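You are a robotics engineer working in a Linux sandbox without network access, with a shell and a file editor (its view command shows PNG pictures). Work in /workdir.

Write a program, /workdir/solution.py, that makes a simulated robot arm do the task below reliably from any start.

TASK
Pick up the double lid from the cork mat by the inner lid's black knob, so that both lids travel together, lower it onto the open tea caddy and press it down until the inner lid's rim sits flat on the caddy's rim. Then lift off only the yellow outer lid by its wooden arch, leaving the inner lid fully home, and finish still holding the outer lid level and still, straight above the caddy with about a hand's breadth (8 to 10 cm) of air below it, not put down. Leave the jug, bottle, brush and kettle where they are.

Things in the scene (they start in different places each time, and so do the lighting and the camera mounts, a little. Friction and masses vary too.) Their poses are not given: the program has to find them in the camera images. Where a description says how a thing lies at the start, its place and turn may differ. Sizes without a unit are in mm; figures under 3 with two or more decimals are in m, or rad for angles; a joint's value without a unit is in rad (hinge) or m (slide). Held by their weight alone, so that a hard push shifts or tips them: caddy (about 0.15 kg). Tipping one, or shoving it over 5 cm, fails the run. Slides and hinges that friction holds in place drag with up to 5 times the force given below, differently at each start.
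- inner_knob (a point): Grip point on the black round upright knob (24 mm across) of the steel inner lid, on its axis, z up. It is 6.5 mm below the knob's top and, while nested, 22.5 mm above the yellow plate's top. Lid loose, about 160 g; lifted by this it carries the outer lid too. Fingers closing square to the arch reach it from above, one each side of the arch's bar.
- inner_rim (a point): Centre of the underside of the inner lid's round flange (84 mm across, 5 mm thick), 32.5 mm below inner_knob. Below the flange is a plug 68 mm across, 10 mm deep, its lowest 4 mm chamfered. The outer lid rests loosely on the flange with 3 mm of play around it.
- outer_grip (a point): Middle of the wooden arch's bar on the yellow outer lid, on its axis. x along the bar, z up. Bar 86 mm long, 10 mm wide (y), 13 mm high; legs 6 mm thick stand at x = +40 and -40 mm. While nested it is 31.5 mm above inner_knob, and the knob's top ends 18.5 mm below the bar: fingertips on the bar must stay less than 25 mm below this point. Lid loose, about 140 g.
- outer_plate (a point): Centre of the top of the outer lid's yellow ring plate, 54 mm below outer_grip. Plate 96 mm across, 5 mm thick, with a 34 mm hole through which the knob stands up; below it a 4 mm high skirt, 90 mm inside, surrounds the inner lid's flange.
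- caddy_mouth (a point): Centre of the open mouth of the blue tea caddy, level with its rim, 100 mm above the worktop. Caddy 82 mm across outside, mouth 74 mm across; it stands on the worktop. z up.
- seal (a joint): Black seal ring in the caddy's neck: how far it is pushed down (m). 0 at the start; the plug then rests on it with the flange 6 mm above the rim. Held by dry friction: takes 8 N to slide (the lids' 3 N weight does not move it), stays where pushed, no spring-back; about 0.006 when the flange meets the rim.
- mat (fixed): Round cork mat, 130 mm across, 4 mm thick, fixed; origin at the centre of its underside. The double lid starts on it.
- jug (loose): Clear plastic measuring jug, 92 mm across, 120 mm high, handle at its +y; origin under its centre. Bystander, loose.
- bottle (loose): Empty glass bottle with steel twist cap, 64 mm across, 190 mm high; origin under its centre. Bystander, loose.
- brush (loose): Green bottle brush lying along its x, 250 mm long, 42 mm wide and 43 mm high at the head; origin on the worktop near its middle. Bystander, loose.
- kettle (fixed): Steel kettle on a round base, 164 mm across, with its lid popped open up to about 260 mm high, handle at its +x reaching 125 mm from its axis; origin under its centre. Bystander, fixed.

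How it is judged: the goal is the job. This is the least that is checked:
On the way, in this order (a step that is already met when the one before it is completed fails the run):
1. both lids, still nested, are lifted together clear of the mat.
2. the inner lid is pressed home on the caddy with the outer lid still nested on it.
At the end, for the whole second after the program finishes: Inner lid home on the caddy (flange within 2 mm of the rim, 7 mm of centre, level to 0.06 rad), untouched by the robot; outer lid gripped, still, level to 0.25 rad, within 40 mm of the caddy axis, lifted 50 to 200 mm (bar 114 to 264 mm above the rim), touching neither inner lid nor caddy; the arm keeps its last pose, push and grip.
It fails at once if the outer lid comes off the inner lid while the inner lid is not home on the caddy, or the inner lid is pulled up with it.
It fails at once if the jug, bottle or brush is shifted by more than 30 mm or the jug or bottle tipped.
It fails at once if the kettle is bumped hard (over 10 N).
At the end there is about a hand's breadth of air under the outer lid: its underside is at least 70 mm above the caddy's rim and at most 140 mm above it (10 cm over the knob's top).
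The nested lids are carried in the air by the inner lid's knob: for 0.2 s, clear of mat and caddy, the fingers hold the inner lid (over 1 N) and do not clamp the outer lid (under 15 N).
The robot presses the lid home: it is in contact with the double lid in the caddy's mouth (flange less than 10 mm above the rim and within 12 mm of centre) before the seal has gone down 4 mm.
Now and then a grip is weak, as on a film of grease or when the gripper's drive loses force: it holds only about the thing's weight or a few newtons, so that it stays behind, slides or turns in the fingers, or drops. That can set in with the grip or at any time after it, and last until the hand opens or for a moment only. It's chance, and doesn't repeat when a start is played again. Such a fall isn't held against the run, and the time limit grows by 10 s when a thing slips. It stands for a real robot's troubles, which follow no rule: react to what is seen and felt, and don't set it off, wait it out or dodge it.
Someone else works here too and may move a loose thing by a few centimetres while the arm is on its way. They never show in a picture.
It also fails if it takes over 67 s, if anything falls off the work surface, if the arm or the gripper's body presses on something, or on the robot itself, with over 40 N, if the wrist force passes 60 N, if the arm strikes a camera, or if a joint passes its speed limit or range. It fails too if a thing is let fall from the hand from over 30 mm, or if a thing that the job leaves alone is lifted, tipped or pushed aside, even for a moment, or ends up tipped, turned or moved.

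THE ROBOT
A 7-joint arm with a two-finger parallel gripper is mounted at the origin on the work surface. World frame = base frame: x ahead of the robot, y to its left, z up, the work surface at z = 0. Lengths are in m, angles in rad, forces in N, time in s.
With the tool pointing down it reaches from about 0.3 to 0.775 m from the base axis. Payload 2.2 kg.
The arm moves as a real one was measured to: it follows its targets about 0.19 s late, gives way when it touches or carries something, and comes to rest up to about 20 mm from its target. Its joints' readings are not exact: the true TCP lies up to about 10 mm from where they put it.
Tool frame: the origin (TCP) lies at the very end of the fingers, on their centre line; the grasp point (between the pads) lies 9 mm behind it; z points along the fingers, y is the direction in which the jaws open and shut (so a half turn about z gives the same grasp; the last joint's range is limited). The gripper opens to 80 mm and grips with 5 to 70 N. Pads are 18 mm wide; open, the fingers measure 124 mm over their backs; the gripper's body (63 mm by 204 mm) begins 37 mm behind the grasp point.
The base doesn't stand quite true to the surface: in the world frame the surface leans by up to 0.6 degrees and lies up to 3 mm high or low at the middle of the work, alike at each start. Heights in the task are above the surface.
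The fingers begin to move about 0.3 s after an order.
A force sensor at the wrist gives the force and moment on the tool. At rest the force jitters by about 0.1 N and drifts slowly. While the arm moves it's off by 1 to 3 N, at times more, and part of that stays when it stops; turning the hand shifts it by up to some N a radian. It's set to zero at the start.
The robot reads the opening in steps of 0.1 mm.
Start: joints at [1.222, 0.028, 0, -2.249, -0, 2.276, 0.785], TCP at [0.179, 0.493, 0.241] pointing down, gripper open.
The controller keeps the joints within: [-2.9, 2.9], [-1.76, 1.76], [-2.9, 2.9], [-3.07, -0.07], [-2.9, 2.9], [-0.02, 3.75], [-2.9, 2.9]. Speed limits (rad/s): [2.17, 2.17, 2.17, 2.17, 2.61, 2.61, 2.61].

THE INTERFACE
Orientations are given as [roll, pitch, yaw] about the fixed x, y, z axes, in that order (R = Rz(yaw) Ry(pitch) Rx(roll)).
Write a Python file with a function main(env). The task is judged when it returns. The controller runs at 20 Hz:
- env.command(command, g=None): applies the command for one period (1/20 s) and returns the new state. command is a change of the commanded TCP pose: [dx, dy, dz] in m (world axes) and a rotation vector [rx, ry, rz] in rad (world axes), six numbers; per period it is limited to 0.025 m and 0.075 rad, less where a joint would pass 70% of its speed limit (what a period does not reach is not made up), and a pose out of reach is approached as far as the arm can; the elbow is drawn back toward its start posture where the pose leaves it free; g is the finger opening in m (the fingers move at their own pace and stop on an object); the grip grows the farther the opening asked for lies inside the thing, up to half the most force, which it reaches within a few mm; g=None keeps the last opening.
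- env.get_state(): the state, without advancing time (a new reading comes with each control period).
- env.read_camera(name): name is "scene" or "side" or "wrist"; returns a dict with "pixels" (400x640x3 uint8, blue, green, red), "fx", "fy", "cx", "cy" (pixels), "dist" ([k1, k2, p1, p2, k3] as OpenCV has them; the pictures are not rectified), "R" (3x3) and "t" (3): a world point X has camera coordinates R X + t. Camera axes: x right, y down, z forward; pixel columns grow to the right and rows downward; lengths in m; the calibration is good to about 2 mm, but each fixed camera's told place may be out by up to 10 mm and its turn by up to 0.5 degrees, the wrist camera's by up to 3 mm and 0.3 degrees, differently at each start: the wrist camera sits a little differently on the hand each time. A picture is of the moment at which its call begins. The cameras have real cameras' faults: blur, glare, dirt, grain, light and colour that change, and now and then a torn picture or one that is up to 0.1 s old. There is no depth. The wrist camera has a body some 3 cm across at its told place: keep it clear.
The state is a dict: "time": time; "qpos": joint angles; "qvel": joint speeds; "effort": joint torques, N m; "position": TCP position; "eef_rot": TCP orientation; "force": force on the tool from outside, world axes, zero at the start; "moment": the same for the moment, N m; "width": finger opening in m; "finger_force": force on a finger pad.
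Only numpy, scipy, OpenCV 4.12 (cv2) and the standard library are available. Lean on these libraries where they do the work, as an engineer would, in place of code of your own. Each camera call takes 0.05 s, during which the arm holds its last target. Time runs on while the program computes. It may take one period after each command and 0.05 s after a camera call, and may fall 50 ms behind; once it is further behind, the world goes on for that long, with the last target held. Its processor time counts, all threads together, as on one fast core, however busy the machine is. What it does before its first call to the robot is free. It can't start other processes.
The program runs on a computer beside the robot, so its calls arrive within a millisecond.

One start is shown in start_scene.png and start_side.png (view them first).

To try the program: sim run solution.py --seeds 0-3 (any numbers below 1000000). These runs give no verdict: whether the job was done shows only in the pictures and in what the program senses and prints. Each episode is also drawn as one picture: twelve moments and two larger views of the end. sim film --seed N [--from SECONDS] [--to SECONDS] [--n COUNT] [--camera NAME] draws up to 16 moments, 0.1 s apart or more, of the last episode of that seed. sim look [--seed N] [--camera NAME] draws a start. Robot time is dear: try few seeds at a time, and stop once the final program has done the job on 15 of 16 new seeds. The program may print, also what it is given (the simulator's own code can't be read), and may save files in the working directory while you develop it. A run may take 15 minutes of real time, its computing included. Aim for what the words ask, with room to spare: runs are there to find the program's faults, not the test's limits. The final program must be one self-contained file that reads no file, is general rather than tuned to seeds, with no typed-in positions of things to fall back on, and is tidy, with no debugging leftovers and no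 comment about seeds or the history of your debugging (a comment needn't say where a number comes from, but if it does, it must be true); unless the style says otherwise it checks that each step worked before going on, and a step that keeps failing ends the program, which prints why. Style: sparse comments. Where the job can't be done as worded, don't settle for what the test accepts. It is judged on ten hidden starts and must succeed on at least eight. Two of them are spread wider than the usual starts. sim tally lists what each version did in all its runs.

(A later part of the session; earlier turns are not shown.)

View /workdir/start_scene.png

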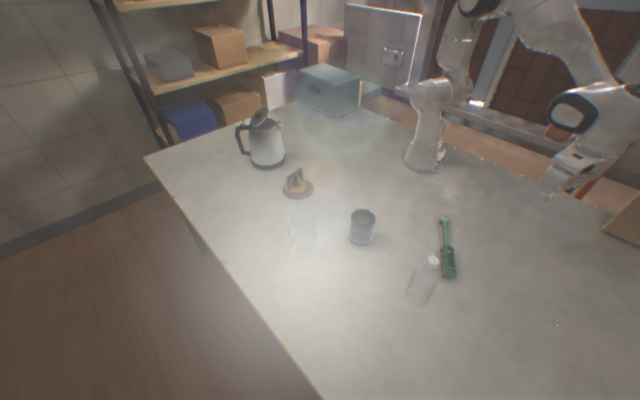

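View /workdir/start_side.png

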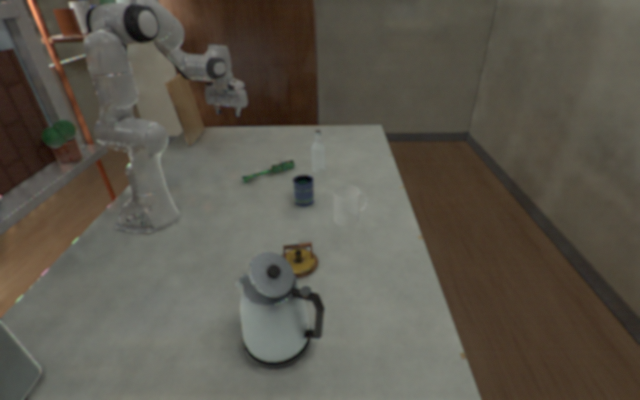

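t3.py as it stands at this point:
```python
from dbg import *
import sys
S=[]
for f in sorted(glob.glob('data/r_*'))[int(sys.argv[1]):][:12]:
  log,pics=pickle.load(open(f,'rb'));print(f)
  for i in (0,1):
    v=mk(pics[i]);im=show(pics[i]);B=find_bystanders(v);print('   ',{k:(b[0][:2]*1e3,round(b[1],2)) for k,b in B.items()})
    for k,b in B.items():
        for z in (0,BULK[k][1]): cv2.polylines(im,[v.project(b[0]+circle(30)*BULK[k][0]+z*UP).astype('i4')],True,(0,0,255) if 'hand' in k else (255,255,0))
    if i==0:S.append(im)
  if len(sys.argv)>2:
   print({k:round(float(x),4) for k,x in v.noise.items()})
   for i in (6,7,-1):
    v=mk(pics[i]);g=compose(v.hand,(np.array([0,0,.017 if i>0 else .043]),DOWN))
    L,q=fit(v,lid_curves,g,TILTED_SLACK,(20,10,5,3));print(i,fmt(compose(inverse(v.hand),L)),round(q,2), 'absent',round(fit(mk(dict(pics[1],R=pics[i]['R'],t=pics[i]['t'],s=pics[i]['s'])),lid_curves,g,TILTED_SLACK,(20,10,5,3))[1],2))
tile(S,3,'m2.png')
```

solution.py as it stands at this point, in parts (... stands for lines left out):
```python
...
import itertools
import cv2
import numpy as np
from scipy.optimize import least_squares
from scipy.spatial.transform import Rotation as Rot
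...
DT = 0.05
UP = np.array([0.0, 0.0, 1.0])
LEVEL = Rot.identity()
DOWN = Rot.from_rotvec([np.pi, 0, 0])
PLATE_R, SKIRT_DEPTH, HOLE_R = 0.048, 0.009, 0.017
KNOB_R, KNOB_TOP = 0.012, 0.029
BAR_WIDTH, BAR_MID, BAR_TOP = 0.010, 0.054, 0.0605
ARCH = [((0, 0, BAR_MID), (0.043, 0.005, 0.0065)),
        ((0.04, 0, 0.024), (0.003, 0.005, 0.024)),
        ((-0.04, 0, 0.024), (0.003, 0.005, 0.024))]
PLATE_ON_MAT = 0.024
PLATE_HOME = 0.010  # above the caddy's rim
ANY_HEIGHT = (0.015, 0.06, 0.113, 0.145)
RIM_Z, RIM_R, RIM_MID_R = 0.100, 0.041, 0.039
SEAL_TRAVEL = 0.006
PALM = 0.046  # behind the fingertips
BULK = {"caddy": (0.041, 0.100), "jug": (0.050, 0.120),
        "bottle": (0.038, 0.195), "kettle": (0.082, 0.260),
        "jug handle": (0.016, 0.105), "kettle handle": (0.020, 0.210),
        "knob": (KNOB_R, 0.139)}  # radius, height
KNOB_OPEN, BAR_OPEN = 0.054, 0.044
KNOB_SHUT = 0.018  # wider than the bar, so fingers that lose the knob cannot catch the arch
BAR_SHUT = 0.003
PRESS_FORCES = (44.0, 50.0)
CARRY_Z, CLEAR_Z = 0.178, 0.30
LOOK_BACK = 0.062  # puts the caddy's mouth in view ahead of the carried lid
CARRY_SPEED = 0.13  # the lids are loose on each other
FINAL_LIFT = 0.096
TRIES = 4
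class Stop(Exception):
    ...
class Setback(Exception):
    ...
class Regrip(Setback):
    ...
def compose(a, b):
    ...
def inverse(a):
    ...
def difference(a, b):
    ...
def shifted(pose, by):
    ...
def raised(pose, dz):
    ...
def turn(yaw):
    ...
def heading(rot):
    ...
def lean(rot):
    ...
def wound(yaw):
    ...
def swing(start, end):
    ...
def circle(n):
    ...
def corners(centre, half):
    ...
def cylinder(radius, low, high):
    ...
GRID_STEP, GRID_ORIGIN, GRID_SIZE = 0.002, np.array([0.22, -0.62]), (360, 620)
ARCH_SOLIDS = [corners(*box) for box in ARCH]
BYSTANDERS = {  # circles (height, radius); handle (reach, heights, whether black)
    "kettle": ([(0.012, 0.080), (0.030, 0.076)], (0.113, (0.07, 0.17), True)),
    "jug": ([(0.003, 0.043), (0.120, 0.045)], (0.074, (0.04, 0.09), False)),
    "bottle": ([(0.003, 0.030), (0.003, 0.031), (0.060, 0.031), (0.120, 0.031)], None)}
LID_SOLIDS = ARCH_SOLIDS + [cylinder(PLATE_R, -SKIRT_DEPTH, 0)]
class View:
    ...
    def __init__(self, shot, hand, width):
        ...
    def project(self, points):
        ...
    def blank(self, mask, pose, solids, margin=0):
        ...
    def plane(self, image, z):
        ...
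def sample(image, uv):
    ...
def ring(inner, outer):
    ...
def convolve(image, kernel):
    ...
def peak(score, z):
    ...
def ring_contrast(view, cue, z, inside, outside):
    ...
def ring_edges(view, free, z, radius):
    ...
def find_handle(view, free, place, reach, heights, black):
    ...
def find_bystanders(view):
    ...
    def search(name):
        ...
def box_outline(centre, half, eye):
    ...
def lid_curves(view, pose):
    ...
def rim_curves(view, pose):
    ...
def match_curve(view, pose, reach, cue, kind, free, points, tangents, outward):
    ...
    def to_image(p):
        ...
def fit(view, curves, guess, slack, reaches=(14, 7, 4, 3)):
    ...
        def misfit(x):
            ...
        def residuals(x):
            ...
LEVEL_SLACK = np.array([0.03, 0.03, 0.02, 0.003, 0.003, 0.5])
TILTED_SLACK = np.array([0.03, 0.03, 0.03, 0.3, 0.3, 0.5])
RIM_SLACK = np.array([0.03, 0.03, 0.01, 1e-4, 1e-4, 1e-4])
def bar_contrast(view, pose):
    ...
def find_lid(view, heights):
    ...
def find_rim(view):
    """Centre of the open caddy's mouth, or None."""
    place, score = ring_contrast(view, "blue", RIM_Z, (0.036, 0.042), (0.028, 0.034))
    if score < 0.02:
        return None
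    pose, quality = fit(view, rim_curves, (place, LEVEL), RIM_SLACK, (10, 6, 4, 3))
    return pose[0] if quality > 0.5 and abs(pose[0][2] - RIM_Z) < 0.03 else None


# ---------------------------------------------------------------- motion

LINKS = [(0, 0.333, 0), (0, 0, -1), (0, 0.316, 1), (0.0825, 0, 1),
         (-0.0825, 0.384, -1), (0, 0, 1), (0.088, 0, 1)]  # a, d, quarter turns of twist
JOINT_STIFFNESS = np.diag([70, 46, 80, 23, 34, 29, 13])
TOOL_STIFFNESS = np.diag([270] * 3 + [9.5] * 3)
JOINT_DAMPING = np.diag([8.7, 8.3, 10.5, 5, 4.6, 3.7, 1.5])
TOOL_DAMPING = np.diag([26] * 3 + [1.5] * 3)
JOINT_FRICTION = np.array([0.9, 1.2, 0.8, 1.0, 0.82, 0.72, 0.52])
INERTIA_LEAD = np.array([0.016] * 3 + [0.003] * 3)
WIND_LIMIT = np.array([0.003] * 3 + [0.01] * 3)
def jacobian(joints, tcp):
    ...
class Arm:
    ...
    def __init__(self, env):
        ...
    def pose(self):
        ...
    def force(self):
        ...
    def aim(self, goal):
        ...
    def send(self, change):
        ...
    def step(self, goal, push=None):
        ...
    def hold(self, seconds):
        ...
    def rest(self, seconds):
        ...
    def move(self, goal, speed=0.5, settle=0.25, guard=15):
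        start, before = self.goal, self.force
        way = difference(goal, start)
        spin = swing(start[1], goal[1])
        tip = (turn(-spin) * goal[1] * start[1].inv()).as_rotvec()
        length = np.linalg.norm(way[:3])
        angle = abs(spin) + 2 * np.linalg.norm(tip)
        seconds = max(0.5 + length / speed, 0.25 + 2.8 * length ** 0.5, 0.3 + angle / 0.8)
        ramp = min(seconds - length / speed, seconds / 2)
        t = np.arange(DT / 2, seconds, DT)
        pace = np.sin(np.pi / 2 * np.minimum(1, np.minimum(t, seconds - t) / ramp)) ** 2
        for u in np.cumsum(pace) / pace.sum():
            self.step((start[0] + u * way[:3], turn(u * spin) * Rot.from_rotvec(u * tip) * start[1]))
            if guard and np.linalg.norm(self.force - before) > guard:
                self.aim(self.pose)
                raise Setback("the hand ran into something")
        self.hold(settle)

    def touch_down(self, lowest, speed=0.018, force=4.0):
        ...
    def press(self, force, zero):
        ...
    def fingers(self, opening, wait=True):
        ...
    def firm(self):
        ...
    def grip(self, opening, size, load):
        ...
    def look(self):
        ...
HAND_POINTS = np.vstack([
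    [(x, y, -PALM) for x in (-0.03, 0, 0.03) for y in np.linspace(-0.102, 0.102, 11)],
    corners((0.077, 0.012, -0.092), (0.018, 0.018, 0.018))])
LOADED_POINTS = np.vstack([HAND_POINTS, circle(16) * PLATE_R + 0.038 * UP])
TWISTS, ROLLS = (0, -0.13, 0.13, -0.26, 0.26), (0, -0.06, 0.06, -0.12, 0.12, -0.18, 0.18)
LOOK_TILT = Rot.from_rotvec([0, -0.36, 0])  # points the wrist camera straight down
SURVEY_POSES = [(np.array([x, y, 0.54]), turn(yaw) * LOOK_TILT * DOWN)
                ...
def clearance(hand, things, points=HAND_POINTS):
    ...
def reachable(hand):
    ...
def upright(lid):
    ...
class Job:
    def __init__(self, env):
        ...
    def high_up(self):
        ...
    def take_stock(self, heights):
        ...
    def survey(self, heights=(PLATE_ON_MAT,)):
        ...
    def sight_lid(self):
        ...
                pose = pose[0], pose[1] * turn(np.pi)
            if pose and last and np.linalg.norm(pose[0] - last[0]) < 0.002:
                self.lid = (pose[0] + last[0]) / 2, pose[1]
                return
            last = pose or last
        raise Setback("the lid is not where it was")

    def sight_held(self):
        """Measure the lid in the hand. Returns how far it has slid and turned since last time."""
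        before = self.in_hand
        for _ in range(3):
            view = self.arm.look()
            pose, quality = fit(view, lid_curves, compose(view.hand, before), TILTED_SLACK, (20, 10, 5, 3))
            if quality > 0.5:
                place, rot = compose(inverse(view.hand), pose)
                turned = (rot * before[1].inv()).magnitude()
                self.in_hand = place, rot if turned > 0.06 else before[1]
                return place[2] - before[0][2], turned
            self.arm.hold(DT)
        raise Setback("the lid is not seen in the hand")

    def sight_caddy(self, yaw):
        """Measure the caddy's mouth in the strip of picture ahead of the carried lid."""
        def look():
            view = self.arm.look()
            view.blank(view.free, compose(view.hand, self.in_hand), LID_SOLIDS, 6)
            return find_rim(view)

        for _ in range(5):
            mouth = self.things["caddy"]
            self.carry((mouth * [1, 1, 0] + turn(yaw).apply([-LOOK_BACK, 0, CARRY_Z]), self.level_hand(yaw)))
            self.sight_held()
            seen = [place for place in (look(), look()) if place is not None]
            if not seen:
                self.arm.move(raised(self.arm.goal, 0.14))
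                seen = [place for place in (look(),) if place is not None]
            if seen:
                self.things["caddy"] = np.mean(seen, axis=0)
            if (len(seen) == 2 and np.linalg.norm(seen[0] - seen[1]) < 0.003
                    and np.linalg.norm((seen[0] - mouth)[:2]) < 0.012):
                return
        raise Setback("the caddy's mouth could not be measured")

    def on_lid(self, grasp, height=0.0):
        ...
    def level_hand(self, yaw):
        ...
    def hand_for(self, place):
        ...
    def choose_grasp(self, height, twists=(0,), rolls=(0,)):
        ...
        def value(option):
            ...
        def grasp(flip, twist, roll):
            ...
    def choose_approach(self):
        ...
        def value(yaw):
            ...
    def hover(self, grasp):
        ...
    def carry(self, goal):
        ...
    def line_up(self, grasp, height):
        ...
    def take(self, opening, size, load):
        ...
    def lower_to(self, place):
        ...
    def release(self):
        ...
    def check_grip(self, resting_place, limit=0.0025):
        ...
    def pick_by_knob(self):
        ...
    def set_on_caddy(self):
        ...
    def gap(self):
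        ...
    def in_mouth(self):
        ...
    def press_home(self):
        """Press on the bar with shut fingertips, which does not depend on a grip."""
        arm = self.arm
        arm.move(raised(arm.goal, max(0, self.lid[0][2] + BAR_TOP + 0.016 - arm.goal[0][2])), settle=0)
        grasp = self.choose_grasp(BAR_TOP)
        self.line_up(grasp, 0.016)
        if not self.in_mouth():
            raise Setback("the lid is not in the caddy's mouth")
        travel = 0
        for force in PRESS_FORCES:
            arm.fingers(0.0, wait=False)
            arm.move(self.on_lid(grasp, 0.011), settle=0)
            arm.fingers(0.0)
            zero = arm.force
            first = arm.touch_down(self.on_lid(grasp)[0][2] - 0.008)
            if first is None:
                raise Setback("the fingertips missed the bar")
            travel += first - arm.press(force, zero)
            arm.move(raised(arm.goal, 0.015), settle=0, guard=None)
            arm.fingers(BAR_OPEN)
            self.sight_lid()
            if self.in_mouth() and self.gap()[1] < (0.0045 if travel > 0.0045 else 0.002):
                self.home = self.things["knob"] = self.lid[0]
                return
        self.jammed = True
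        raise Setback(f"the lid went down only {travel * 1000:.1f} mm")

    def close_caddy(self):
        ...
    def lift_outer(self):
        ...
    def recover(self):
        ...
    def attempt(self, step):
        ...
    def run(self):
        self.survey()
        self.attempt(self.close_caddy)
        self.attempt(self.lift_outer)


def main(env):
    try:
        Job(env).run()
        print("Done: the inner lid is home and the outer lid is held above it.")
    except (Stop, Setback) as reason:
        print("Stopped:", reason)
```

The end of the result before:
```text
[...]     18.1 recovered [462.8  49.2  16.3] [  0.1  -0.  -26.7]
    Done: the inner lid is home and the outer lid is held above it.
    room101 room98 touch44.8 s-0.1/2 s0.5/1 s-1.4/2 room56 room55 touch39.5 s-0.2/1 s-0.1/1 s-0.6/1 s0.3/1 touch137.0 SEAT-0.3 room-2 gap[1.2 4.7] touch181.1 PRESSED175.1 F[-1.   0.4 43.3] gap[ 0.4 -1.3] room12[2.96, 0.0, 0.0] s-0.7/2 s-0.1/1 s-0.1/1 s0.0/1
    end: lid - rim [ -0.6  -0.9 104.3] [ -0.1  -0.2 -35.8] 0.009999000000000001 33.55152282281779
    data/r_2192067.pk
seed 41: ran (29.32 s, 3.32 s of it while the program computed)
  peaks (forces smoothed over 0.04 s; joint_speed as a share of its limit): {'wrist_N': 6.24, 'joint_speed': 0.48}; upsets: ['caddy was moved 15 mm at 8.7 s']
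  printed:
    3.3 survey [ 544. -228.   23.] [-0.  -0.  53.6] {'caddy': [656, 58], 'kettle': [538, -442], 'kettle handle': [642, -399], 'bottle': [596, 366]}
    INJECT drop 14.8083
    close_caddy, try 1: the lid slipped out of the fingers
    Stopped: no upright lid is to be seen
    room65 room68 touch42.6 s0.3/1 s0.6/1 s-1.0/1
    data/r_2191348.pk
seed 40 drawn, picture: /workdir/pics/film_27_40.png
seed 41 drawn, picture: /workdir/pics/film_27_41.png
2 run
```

```bash
cd /workdir; sim film --seed 41 --from 15.0 --to 16.2 --n 12 --camera wrist; python3 t3.py 7 | grep -A2 -E 'r_2180155|r_2181240|r_2185396' | cut -c1-100
```

View /workdir/pics/part_2_41.png

```text
picture: /workdir/pics/part_2_41.png
data/r_2180155.pk
    {'kettle': (array([ 506., -510.]), 0.34), 'jug': (array([730.,  -2.]), 0.59), 'jug handle': (arr
    {}
data/r_2181240.pk
    {'kettle': (array([ 516., -420.]), 0.48), 'kettle handle': (array([ 629., -420.]), 0.48), 'bottl
    {}
--
data/r_2185396.pk
    {'kettle': (array([ 520., -418.]), 0.54), 'kettle handle': (array([ 629.1, -388.8]), 0.54), 'jug
    {'kettle': (array([ 516., -414.]), 0.2)}
```

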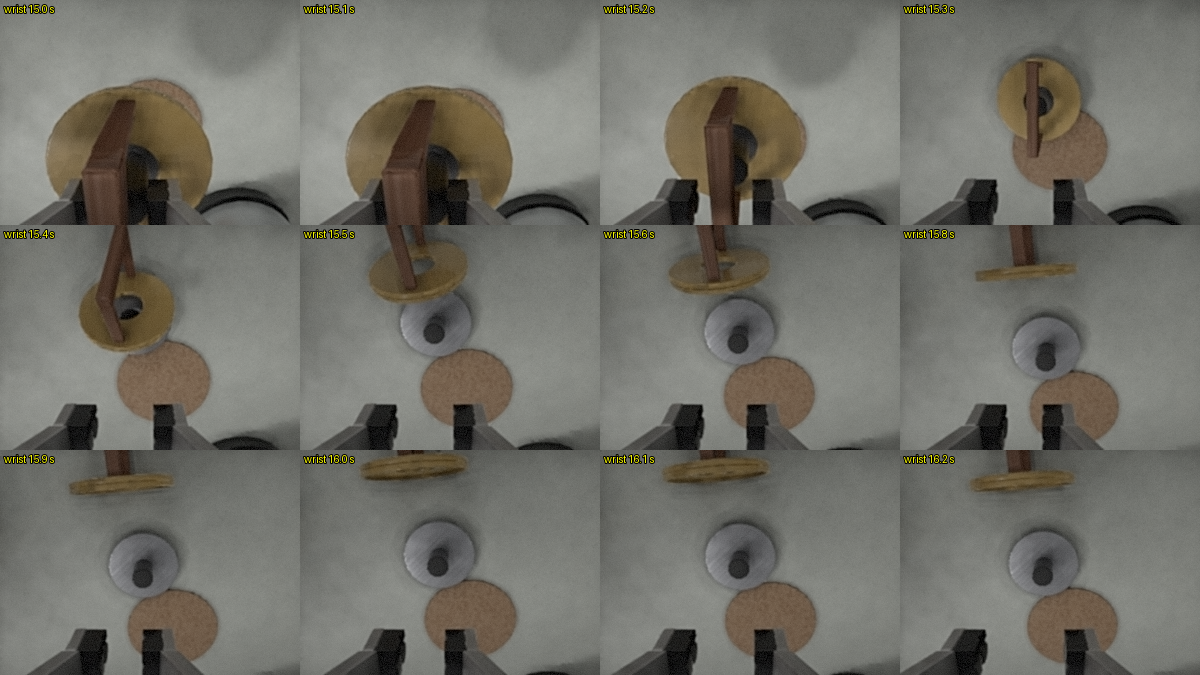

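```bash
cd /workdir; python3 - <<'E'
s=open('solution.py').read()
def rep(a,b):
    global s
    assert s.count(a)==1,a
    s=s.replace(a,b)
a=s.index('    def sight_held');b=s.index('    def sight_caddy')
s=s[:a]+'''    def sight_held(self):
        """Measure the lid in the hand. Returns how far it has slid and turned since last time."""
        before = last = self.in_hand
        for _ in range(4):
            view = self.arm.look()
            pose, quality = fit(view, lid_curves, compose(view.hand, last), TILTED_SLACK, (20, 10, 5, 3))
            if quality > 0.5:
                seen = compose(inverse(view.hand), pose)
                change, last = difference(seen, last), seen
                if np.linalg.norm(change[:3]) < 0.0012 and np.linalg.norm(change[3:]) < 0.06:
                    break  # a change counts only once a second picture shows it too
            self.arm.hold(DT)
        turned = (last[1] * before[1].inv()).magnitude()
        self.in_hand = last[0], last[1] if turned > 0.06 else before[1]
        return last[0][2] - before[0][2], turned

'''+s[b:]
rep("start, before = self.goal, self.force\n","start, forces = self.goal, [self.force]\n")
rep('''            if guard and np.linalg.norm(self.force - before) > guard:
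''','''            forces = forces[-15:] + [self.force]
            if guard and np.linalg.norm(forces[-1] - forces[0]) > guard:
''')
rep("        self.survey()\n        self.attempt(self.close_caddy)\n        self.attempt(self.lift_outer)\n",'''        for step in (self.survey, self.close_caddy, self.lift_outer):
            self.attempt(step)
        lid = compose(self.arm.pose, self.in_hand)
        offset = (lid[0] - SKIRT_DEPTH * UP - self.things["caddy"]) * 1000
        print(f"Done: the outer lid is held {offset[2]:.0f} mm above the rim, "
              f"{np.hypot(*offset[:2]):.0f} mm off its axis.")
''')
rep('''        print("Done: the inner lid is home and the outer lid is held above it.")
''','')
rep("except (Stop, Setback) as reason","except Stop as reason")
rep('''                self.home = self.things["knob"] = self.lid[0]
''','''                self.home = self.things["knob"] = self.lid[0]
                print(f"Pressed home by {travel * 1000:.1f} mm; seen {self.gap()[1] * 1000:+.1f} mm from the rim.")
''')
rep("JOINT_STIFFNESS = np","# Stiffness, damping and friction were fitted to recorded motions of the arm.\nJOINT_STIFFNESS = np")
open('solution.py','w').write(s)
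E
echo '("j.home is None and a.state[\"position\"][2]>.055",25,0.0228)' > fault.txt; sim run dev.py --seeds 47
echo '("j.home is not None and a.state[\"position\"][2]>.22",40,0.0085)' > fault.txt; sim run dev.py --seeds 13; rm fault.txt; sed -n '/^# -* motion/,$p' solution.py; awk 'length>120' solution.py
```

```text
seed 47: ran (42.48 s, 0.47 s of it while the program computed)
  peaks (forces smoothed over 0.04 s; joint_speed as a share of its limit): {'wrist_N': 42.76, 'joint_speed': 0.34}
  printed:
    3.3 survey [630.5 -86.4  25.5] [0.  0.  8.6] {'caddy': [633, 163], 'kettle': [554, -452], 'jug': [744, 36], 'jug handle': [692, 88], 'bottle': [638, 426]}
    INJECT drop 11.725
    close_caddy, try 1: the grip was giving way
    Pressed home by 6.0 mm; seen -1.2 mm from the rim.
    Done: the outer lid is held 95 mm above the rim, 1 mm off its axis.
    room50 room52 touch43.7 s-0.1/1 s0.3/1 touch45.0 SEAT-0.3 room48 touch43.6 s-0.2/1 s0.5/1 s-0.8/0 s0.3/1 touch139.1 SEAT0.4 room106 gap[1.4 4.8] touch183.7 PRESSED177.7 F[-0.9  0.  42.9] gap[ 1.2 -1.2] room62 s-1.0/1 s0.0/1 s-0.0/1 s0.1/1
    end: lid - rim [  0.4  -1.1 104.4] [-0.  -0.1  9.3] 0.009595 34.99911904335022
    data/r_2194767.pk
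seed 47 drawn, picture: /workdir/pics/film_28_47.png
1 run
seed 13: ran (37.13 s, 0.42 s of it while the program computed)
  peaks (forces smoothed over 0.04 s; joint_speed as a share of its limit): {'wrist_N': 42.98, 'joint_speed': 0.36}; upsets: ['caddy was moved 32 mm at 6.3 s']
  printed:
    3.3 survey [642.1 161.2  25.1] [-0.  -0.   9.8] {'caddy': [573, 1], 'kettle': [632, -352], 'kettle handle': [741, -381], 'jug': [746, 28], 'jug handle': [694, 80], 'bottle': [646, 302]}
    Pressed home by 6.1 mm; seen -0.7 mm from the rim.
    INJECT drop 33.925
    Done: the outer lid is held 96 mm above the rim, 0 mm off its axis.
    room11[-2.96, 0.0, -0.26] room9[-2.96, 0.0, -0.26] touch45.1 s-0.3/1 s0.5/1 s-0.2/1 s0.3/2 s0.0/1 touch136.8 SEAT-0.3 room119 gap[2.1 5.3] touch182.1 PRESSED176.0 F[-0.8 -0.3 43.4] gap[ 0.2 -0.7] room64 s-1.1/1 s0.0/1 s0.1/1 s0.0/1
    end: lid - rim [  0.2   0.3 104.5] [-0.1 -0.1 10.4] 0.009696 34.99998986721039
    data/r_2196141.pk
seed 13 drawn, picture: /workdir/pics/film_29_13.png
1 run
# ---------------------------------------------------------------- motion

LINKS = [(0, 0.333, 0), (0, 0, -1), (0, 0.316, 1), (0.0825, 0, 1),
         (-0.0825, 0.384, -1), (0, 0, 1), (0.088, 0, 1)]  # a, d, quarter turns of twist
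# Stiffness, damping and friction were fitted to recorded motions of the arm.
JOINT_STIFFNESS = np.diag([70, 46, 80, 23, 34, 29, 13])
TOOL_STIFFNESS = np.diag([270] * 3 + [9.5] * 3)
JOINT_DAMPING = np.diag([8.7, 8.3, 10.5, 5, 4.6, 3.7, 1.5])
TOOL_DAMPING = np.diag([26] * 3 + [1.5] * 3)
JOINT_FRICTION = np.array([0.9, 1.2, 0.8, 1.0, 0.82, 0.72, 0.52])
INERTIA_LEAD = np.array([0.016] * 3 + [0.003] * 3)
WIND_LIMIT = np.array([0.003] * 3 + [0.01] * 3)


def jacobian(joints, tcp):
    frame, axes, origins = np.eye(4), [], []
    for (a, d, twist), q in zip(LINKS, joints):
        c, s, ca, sa = np.cos(q), np.sin(q), 1 - abs(twist), twist
        frame = frame @ [[c, -s, 0, a], [s * ca, c * ca, -sa, -d * sa], [s * sa, c * sa, ca, d * ca], [0, 0, 0, 1]]
        axes.append(frame[:3, 2])
        origins.append(frame[:3, 3])
    return np.vstack([np.cross(axes, tcp - np.array(origins)).T, np.transpose(axes)])


class Arm:
    """Servo that makes up for the arm's lag, give and joint friction."""

    def __init__(self, env):
        self.env = env
        self.state = env.get_state()
        self.target = self.pose
        self.trim = np.array([0, 0, 0.003, 0, 0, 0])
        self.opening = None
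        self.gripping = False
        self.load = 0.0
        self.speed = np.zeros(6)
        self.aim(self.pose)

    @property
    def pose(self):
        return np.array(self.state["position"]), Rot.from_euler("xyz", self.state["eef_rot"])

    @property
    def force(self):
        return np.array(self.state["force"])

    def aim(self, goal):
        self.goal = goal
        self.trail = [(goal, np.zeros(6))] * 3

    def send(self, change):
        self.state = self.env.command(change, self.opening)
        if self.gripping and self.state["width"] < self.opening + 0.002:
            self.gripping = False
            self.aim(self.pose)
            raise Setback("the lid slipped out of the fingers")

    def step(self, goal, push=None):
        """One period toward goal. With push, height is left free and that force is applied."""
        jac = jacobian(self.state["qpos"], self.pose[0])
        jac_inv = np.linalg.pinv(jac)
        give = jac @ np.linalg.inv(JOINT_STIFFNESS + jac.T @ TOOL_STIFFNESS @ jac)
        speed = difference(goal, self.goal) / DT
        accel = (speed - self.trail[-1][1]) / DT
        self.goal, self.trail = goal, self.trail[1:] + [(goal, speed)]
        error = difference(self.trail[0][0], self.pose)
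        self.speed = jac @ self.state["qvel"]
        offset = 0.09 * (self.trail[1][1] - self.speed) + INERTIA_LEAD * accel
        if push is not None:
            offset[2] -= error[2]
            error[2] = 0
        self.trim += 1.4 * DT * np.clip(error, -WIND_LIMIT, WIND_LIMIT)
        torque = ((JOINT_DAMPING + jac.T @ TOOL_DAMPING @ jac) @ jac_inv @ speed
                  + 0.9 * JOINT_FRICTION * np.tanh(jac_inv @ (speed + 1.7 * error) / 0.015)
                  + jac[2] * (self.load * self.gripping - (push or 0)))
        offset += give @ torque + 0.7 * error + self.trim
        change = difference(shifted(goal, offset), self.target)
        change /= max(1, np.linalg.norm(change[:3]) / 0.024, np.linalg.norm(change[3:]) / 0.07)
        self.target = shifted(self.target, change)
        self.send(change)

    def hold(self, seconds):
        for _ in range(round(seconds / DT)):
            self.step(self.goal)

    def rest(self, seconds):
        for _ in range(round(seconds / DT)):
            self.send(np.zeros(6))

    def move(self, goal, speed=0.5, settle=0.25, guard=15):
        start, forces = self.goal, [self.force]
        way = difference(goal, start)
        spin = swing(start[1], goal[1])
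        tip = (turn(-spin) * goal[1] * start[1].inv()).as_rotvec()
        length = np.linalg.norm(way[:3])
        angle = abs(spin) + 2 * np.linalg.norm(tip)
        seconds = max(0.5 + length / speed, 0.25 + 2.8 * length ** 0.5, 0.3 + angle / 0.8)
        ramp = min(seconds - length / speed, seconds / 2)
        t = np.arange(DT / 2, seconds, DT)
        pace = np.sin(np.pi / 2 * np.minimum(1, np.minimum(t, seconds - t) / ramp)) ** 2
        for u in np.cumsum(pace) / pace.sum():
            self.step((start[0] + u * way[:3], turn(u * spin) * Rot.from_rotvec(u * tip) * start[1]))
            forces = forces[-15:] + [self.force]
            if guard and np.linalg.norm(forces[-1] - forces[0]) > guard:
                self.aim(self.pose)
                raise Setback("the hand ran into something")
        self.hold(settle)

    def touch_down(self, lowest, speed=0.018, force=4.0):
        """Go down until something pushes back. Returns the height there, or None."""
        forces, v = [self.force[2]], 0
        while self.goal[0][2] > lowest:
            v = min(speed, v + 0.1 * DT)
            self.step(raised(self.goal, -v * DT))
            if self.force[2] - np.median(forces[-20:]) > force:
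                z = self.pose[0][2]
                self.aim(raised(self.goal, z - self.goal[0][2]))
                return z
            forces.append(self.force[2])
        return None

    def press(self, force, zero):
        """Press down with a slowly growing force, then ease off. Returns the height reached."""
        start, push, held = self.goal, 4.0, 0
        for _ in range(round(6 / DT)):
            felt = self.force - zero
            held += felt[2] > force - 2 and abs(self.speed[2]) < 0.003
            if held >= 6 or self.pose[0][2] < start[0][2] - 0.016:
                break
            push += DT * (min(28, 2.2 * (force - felt[2])) + 1200 * min(self.speed[2], 0))
            drift = self.goal[0] - start[0] + 0.0012 * DT * felt * [1, 1, 0]  # yields to side forces
            self.aim((start[0] + np.clip(drift, -0.004, 0.004), start[1]))
            self.step(self.goal, push)
        for push in np.r_[np.linspace(push, 4, 12), 4, 4, 4]:
            self.step(self.goal, push)
        self.aim((self.pose[0], start[1]))
        return self.pose[0][2]

    def fingers(self, opening, wait=True):
        self.gripping, self.opening = False, opening
        widths = []
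        while wait and len(widths) < 50:
            self.step(self.goal)
            widths.append(self.state["width"])
            if len(widths) > 9 and np.ptp(widths[-3:]) < 0.0003:
                break

    @property
    def firm(self):
        return self.state["finger_force"] > 28

    def grip(self, opening, size, load):
        self.fingers(opening)
        if abs(self.state["width"] - size) > 0.0035:
            raise Setback(f"the fingers closed to {self.state['width'] * 1000:.0f} mm, not {size * 1000:.0f} mm")
        if not self.firm:
            self.fingers(BAR_OPEN)
            raise Regrip("the grip is weak")
        self.gripping, self.load = True, load

    def look(self):
        self.state = self.env.get_state()
        return View(self.env.read_camera("wrist"), self.pose, self.state["width"])


# ---------------------------------------------------------------- the job

HAND_POINTS = np.vstack([
    [(x, y, -PALM) for x in (-0.03, 0, 0.03) for y in np.linspace(-0.102, 0.102, 11)],
    corners((0.077, 0.012, -0.092), (0.018, 0.018, 0.018))])
LOADED_POINTS = np.vstack([HAND_POINTS, circle(16) * PLATE_R + 0.038 * UP])
TWISTS, ROLLS = (0, -0.13, 0.13, -0.26, 0.26), (0, -0.06, 0.06, -0.12, 0.12, -0.18, 0.18)
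LOOK_TILT = Rot.from_rotvec([0, -0.36, 0])  # points the wrist camera straight down
SURVEY_POSES = [(np.array([x, y, 0.54]), turn(yaw) * LOOK_TILT * DOWN)
                for x, y, yaw in ((0.54, 0, 0), (0.42, 0.12, 0), (0.42, -0.12, 0))]


def clearance(hand, things, points=HAND_POINTS):
    points = hand[0] + hand[1].apply(points)
    least = 1.0
    for name, place in things.items():
        radius, height = BULK[name]
        beside = np.linalg.norm(points[:, :2] - place[:2], axis=1) - radius
        least = min(least, np.maximum(beside, points[:, 2] - height).min())
    return least


def reachable(hand):
    """Whether the last joint stays well inside its range."""
    return abs(np.pi / 4 + np.arctan2(hand[0][1], hand[0][0]) - wound(heading(hand[1]))) < 2.55


def upright(lid):
    """The lid's pose with a lean that is only measuring noise taken out."""
    return (lid[0], turn(heading(lid[1]))) if lean(lid[1]) < 0.06 else lid


class Job:
    def __init__(self, env):
        self.arm = Arm(env)
        self.things, self.scores = {}, {}
        self.lid = None
        self.in_hand = None
        self.home = None
        self.side_error = None  # of the wrist camera, along the jaws
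        self.seat_margin = 0.0025
        self.jammed = False

    @property
    def high_up(self):
        return self.arm.goal[0][2] > CLEAR_Z - 0.01

    def take_stock(self, heights):
        """Update the places of all things in view. Returns whether the lid is among them."""
        view = self.arm.look()
        lid = find_lid(view, heights)
        if lid:
            self.lid = lid
            view.blank(view.free, lid, LID_SOLIDS, 3)
        covered = self.home is not None or (lid and lid[0][2] > 0.08)
        mouth = None if covered else find_rim(view)
        if mouth is not None:
            self.things["caddy"] = mouth
            view.blank(view.free, (mouth, LEVEL), [cylinder(RIM_R, -RIM_Z, 0)], 5)
        for name, (place, score) in find_bystanders(view).items():
            if score > self.scores.get(name, 0):
                self.things[name], self.scores[name] = place, score
        return lid is not None

    def survey(self, heights=(PLATE_ON_MAT,)):
        found = False
        for pose in SURVEY_POSES:
            self.arm.move(pose, settle=0.3)
            for _ in range(2):
                found |= self.take_stock(heights)
                if found and "caddy" in self.things:
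                    return
        raise Stop("the caddy is nowhere to be seen" if found else "no upright lid is to be seen")

    def sight_lid(self):
        """Measure the lid afresh, until two pictures agree."""
        last = None
        for _ in range(4):
            view = self.arm.look()
            pose, quality = fit(view, lid_curves, last or self.lid, LEVEL_SLACK)
            if quality < 0.7:
                pose = find_lid(view, [self.lid[0][2]])
            if pose and abs((pose[1].inv() * self.lid[1]).as_rotvec()[2]) > np.pi / 2:
                pose = pose[0], pose[1] * turn(np.pi)
            if pose and last and np.linalg.norm(pose[0] - last[0]) < 0.002:
                self.lid = (pose[0] + last[0]) / 2, pose[1]
                return
            last = pose or last
        raise Setback("the lid is not where it was")

    def sight_held(self):
        """Measure the lid in the hand. Returns how far it has slid and turned since last time."""
        before = last = self.in_hand
        for _ in range(4):
            view = self.arm.look()
            pose, quality = fit(view, lid_curves, compose(view.hand, last), TILTED_SLACK, (20, 10, 5, 3))
            if quality > 0.5:
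                seen = compose(inverse(view.hand), pose)
                change, last = difference(seen, last), seen
                if np.linalg.norm(change[:3]) < 0.0012 and np.linalg.norm(change[3:]) < 0.06:
                    break  # a change counts only once a second picture shows it too
            self.arm.hold(DT)
        turned = (last[1] * before[1].inv()).magnitude()
        self.in_hand = last[0], last[1] if turned > 0.06 else before[1]
        return last[0][2] - before[0][2], turned

    def sight_caddy(self, yaw):
        """Measure the caddy's mouth in the strip of picture ahead of the carried lid."""
        def look():
            view = self.arm.look()
            view.blank(view.free, compose(view.hand, self.in_hand), LID_SOLIDS, 6)
            return find_rim(view)

        for _ in range(5):
            mouth = self.things["caddy"]
            self.carry((mouth * [1, 1, 0] + turn(yaw).apply([-LOOK_BACK, 0, CARRY_Z]), self.level_hand(yaw)))
            self.sight_held()
            seen = [place for place in (look(), look()) if place is not None]
            if not seen:
                self.arm.move(raised(self.arm.goal, 0.14))
                seen = [place for place in (look(),) if place is not None]
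            if seen:
                self.things["caddy"] = np.mean(seen, axis=0)
            if (len(seen) == 2 and np.linalg.norm(seen[0] - seen[1]) < 0.003
                    and np.linalg.norm((seen[0] - mouth)[:2]) < 0.012):
                return
        raise Setback("the caddy's mouth could not be measured")

    def on_lid(self, grasp, height=0.0):
        """Hand pose for a grasp given in the lid's frame, raised along the lid's axis."""
        p, rot = compose(upright(self.lid), raised(grasp, height))
        return p - rot.apply([0, self.side_error or 0, 0]), rot

    def level_hand(self, yaw):
        """Hand orientation with this heading that holds the lid level."""
        rot = self.in_hand[1].inv()
        return turn(yaw - heading(rot)) * rot

    def hand_for(self, place):
        """Hand pose that holds the lid level at a place."""
        rot = self.level_hand(heading(self.arm.goal[1]))
        return place - rot.apply(self.in_hand[0]), rot

    def choose_grasp(self, height, twists=(0,), rolls=(0,)):
        """The grasp at a height above the plate that leaves the hand most room."""
        def value(option):
            hand = self.on_lid(grasp(*option))
            room = clearance(hand, self.things)
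            way = abs(swing(self.arm.goal[1], hand[1]))
            return (min(room, 0.014) + 0.1 * min(room, 0.04) - 0.012 * abs(option[1]) - 0.04 * abs(option[2])
                    - 0.003 * way - (way > np.pi / 2 and not self.high_up) - 2 * (not reachable(hand)))

        def grasp(flip, twist, roll):
            return height * UP, turn(flip + twist) * Rot.from_rotvec([roll, 0, 0]) * DOWN

        return grasp(*max(itertools.product((0, np.pi), twists, rolls), key=value))

    def choose_approach(self):
        """Heading of the hand at the caddy that keeps it clear of the tall things."""
        others = {name: place for name, place in self.things.items() if name != "caddy"}
        mouth, now = self.things["caddy"] * [1, 1, 0], heading(self.arm.goal[1])

        def value(yaw):
            rot = self.level_hand(yaw)
            hands = [(mouth + 0.125 * UP, rot), (mouth + turn(yaw).apply([-LOOK_BACK, 0, CARRY_Z]), rot)]
            room = min(clearance(hand, others, LOADED_POINTS) for hand in hands)
            fits = all(reachable(hand) and 0.34 < np.linalg.norm(hand[0][:2]) < 0.75 for hand in hands)
            return min(room, 0.05) - 0.01 * abs(wound(yaw) - wound(now)) - (not fits)

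        return max(now + np.arange(-16, 16) * np.pi / 16, key=value)

    def hover(self, grasp):
        place, rot = self.on_lid(grasp)
        self.arm.move((np.r_[place[:2], CLEAR_Z], turn(heading(rot)) * DOWN))

    def carry(self, goal):
        """Carry the lids to a pose, rising over whatever stands in the way."""
        start = self.arm.goal
        spin = swing(start[1], goal[1])
        path = [(start[0] + u * (goal[0] - start[0]), turn(u * spin) * start[1]) for u in np.linspace(0, 1, 15)]
        for rise in (0, 0.075, 0.14):
            room = [clearance(raised(pose, rise), self.things, LOADED_POINTS) for pose in path]
            if min(room) >= min(0.003, room[0], room[-1]):
                break
        if rise:
            self.arm.move(raised(start, rise), settle=0)
            self.arm.move(raised(goal, rise), CARRY_SPEED, settle=0)
        self.arm.move(goal, CARRY_SPEED)

    def line_up(self, grasp, height):
        """Stand off above a grasp and look again until the lid stays put."""
        for _ in range(4):
            self.arm.move(self.on_lid(grasp, height), guard=10)
            before = self.lid
            self.sight_lid()
            change = difference(self.lid, before)
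            if np.linalg.norm(change[:2]) < 0.008 and np.linalg.norm(change[3:]) < 0.1:
                return
        raise Setback("the lid keeps moving")

    def take(self, opening, size, load):
        self.arm.grip(opening, size, load)
        self.in_hand = compose(inverse(self.arm.pose), upright(self.lid))
        self.sight_held()

    def lower_to(self, place):
        """Lower the held lid until it rests, near a place. Returns its height above that place."""
        arm, hand = self.arm, self.hand_for(place)
        if arm.goal[0][2] > hand[0][2] + 0.025:
            arm.move(raised(hand, 0.020), CARRY_SPEED, settle=0.1)
        arm.move(raised(hand, 0.010), settle=0.2)
        z = arm.touch_down(hand[0][2] - 0.016, speed=0.013, force=4.5)
        if z is None:
            raise Setback("the lid found nothing to rest on")
        return z - hand[0][2]

    def release(self):
        self.lid = compose(self.arm.pose, self.in_hand)
        self.arm.fingers(BAR_OPEN)

    def check_grip(self, resting_place, limit=0.0025):
        """Put the lid back down if it is sliding or turning in the fingers."""
        slid, turned = self.sight_held()
        if slid > limit or turned > 0.12 or not self.arm.firm:
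            self.lower_to(resting_place)
            self.release()
            raise Regrip("the grip was giving way")

    def pick_by_knob(self):
        arm = self.arm
        arm.fingers(KNOB_OPEN, wait=False)
        options = BAR_TOP - PALM, TWISTS, ROLLS
        grasp = self.choose_grasp(*options)
        if self.high_up:
            self.hover(grasp)
            self.take_stock([self.lid[0][2]])
            grasp = self.choose_grasp(*options)
            if abs(swing(arm.goal[1], self.on_lid(grasp)[1])) > 0.4:
                self.hover(grasp)
            self.line_up(grasp, 0.095)
        self.line_up(grasp, 0.016)
        expected = self.on_lid(grasp)[0][2]
        arm.move(self.on_lid(grasp, 0.009), settle=0.1, guard=8)
        z = arm.touch_down(expected - 0.008)
        if z is None or z > expected + 0.0065:
            raise Setback("the palm did not come to rest on the arch")
        arm.move(raised(arm.goal, 0.0025), settle=0, guard=None)  # as deep on the knob as the arch allows
        self.take(KNOB_SHUT, 2 * KNOB_R, 3.0)
        if self.side_error is None:
            self.side_error = np.clip(compose(self.in_hand, (0.023 * UP, LEVEL))[0][1], -0.004, 0.004)
        start = compose(arm.pose, self.in_hand)[0]
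        arm.move(self.hand_for(start + 0.02 * UP), settle=0.15)
        self.check_grip(start)
        arm.move(raised(arm.goal, max(0, CARRY_Z - arm.goal[0][2])), settle=0.1)
        self.check_grip(start)

    def set_on_caddy(self):
        self.sight_caddy(self.choose_approach())
        if self.lower_to(self.things["caddy"] + (PLATE_HOME + SEAL_TRAVEL) * UP) > self.seat_margin:
            self.seat_margin += 0.0015
            raise Setback("the plug did not enter the caddy's mouth")
        self.release()

    def gap(self):
        """How far the lid is from home: sideways, and upward."""
        offset = self.lid[0] - self.things["caddy"]
        return np.linalg.norm(offset[:2]), offset[2] - PLATE_HOME

    def in_mouth(self):
        aside, above = self.gap()
        return aside < 0.008 and -0.01 < above < 0.015 and lean(self.lid[1]) < 0.15

    def press_home(self):
        """Press on the bar with shut fingertips, which does not depend on a grip."""
        arm = self.arm
        arm.move(raised(arm.goal, max(0, self.lid[0][2] + BAR_TOP + 0.016 - arm.goal[0][2])), settle=0)
        grasp = self.choose_grasp(BAR_TOP)
        self.line_up(grasp, 0.016)
        if not self.in_mouth():
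            raise Setback("the lid is not in the caddy's mouth")
        travel = 0
        for force in PRESS_FORCES:
            arm.fingers(0.0, wait=False)
            arm.move(self.on_lid(grasp, 0.011), settle=0)
            arm.fingers(0.0)
            zero = arm.force
            first = arm.touch_down(self.on_lid(grasp)[0][2] - 0.008)
            if first is None:
                raise Setback("the fingertips missed the bar")
            travel += first - arm.press(force, zero)
            arm.move(raised(arm.goal, 0.015), settle=0, guard=None)
            arm.fingers(BAR_OPEN)
            self.sight_lid()
            if self.in_mouth() and self.gap()[1] < (0.0045 if travel > 0.0045 else 0.002):
                self.home = self.things["knob"] = self.lid[0]
                print(f"Pressed home by {travel * 1000:.1f} mm; seen {self.gap()[1] * 1000:+.1f} mm from the rim.")
                return
        self.jammed = True
        raise Setback(f"the lid went down only {travel * 1000:.1f} mm")

    def close_caddy(self):
        if not self.arm.gripping and (self.jammed or not self.in_mouth()):
            self.pick_by_knob()
        if self.arm.gripping:
            self.jammed = False
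            self.set_on_caddy()
        self.press_home()

    def lift_outer(self):
        arm = self.arm
        if not arm.gripping:
            grasp = self.choose_grasp(BAR_MID - 0.011, rolls=ROLLS)
            if self.high_up:
                self.hover(grasp)
                self.line_up(grasp, 0.07)
            self.line_up(grasp, 0.032)
            arm.move(self.on_lid(grasp), guard=10)
            self.take(BAR_SHUT, BAR_WIDTH, 1.4)
            start = compose(arm.pose, self.in_hand)[0]
            arm.move(raised(arm.goal, 0.015), settle=0.15)
            self.check_grip(start)
        end = self.home + FINAL_LIFT * UP
        above = raised(arm.goal, self.hand_for(end)[0][2] - arm.goal[0][2])
        arm.move(above, CARRY_SPEED, settle=0)
        arm.move(self.hand_for(end), CARRY_SPEED, settle=0.2)
        self.check_grip(self.home)
        arm.rest(0.7)
        self.check_grip(self.home, limit=0.0012)

    def recover(self):
        """Back off upward; with an empty hand, find the lid again."""
        arm = self.arm
        arm.aim(arm.pose)
        if arm.gripping:
            arm.move(raised(arm.goal, max(0, CARRY_Z - arm.goal[0][2])), guard=None)
            return
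        arm.fingers(KNOB_OPEN)
        arm.move(raised(arm.goal, max(0, 0.2 - arm.goal[0][2])), settle=0, guard=None)
        arm.move((np.r_[arm.goal[0][:2], CLEAR_Z], turn(heading(arm.goal[1])) * DOWN))
        if not self.take_stock(ANY_HEIGHT):
            self.survey(ANY_HEIGHT)

    def attempt(self, step):
        back_off = False
        for count in range(TRIES):
            try:
                if back_off:
                    self.recover()
                return step()
            except Setback as reason:
                back_off = not isinstance(reason, Regrip)
                print(f"{step.__name__}, try {count + 1}: {reason}")
        raise Stop(f"{step.__name__} failed {TRIES} times")

    def run(self):
        for step in (self.survey, self.close_caddy, self.lift_outer):
            self.attempt(step)
        lid = compose(self.arm.pose, self.in_hand)
        offset = (lid[0] - SKIRT_DEPTH * UP - self.things["caddy"]) * 1000
        print(f"Done: the outer lid is held {offset[2]:.0f} mm above the rim, "
              f"{np.hypot(*offset[:2]):.0f} mm off its axis.")


def main(env):
    try:
        Job(env).run()
    except Stop as reason:
        print("Stopped:", reason)
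```

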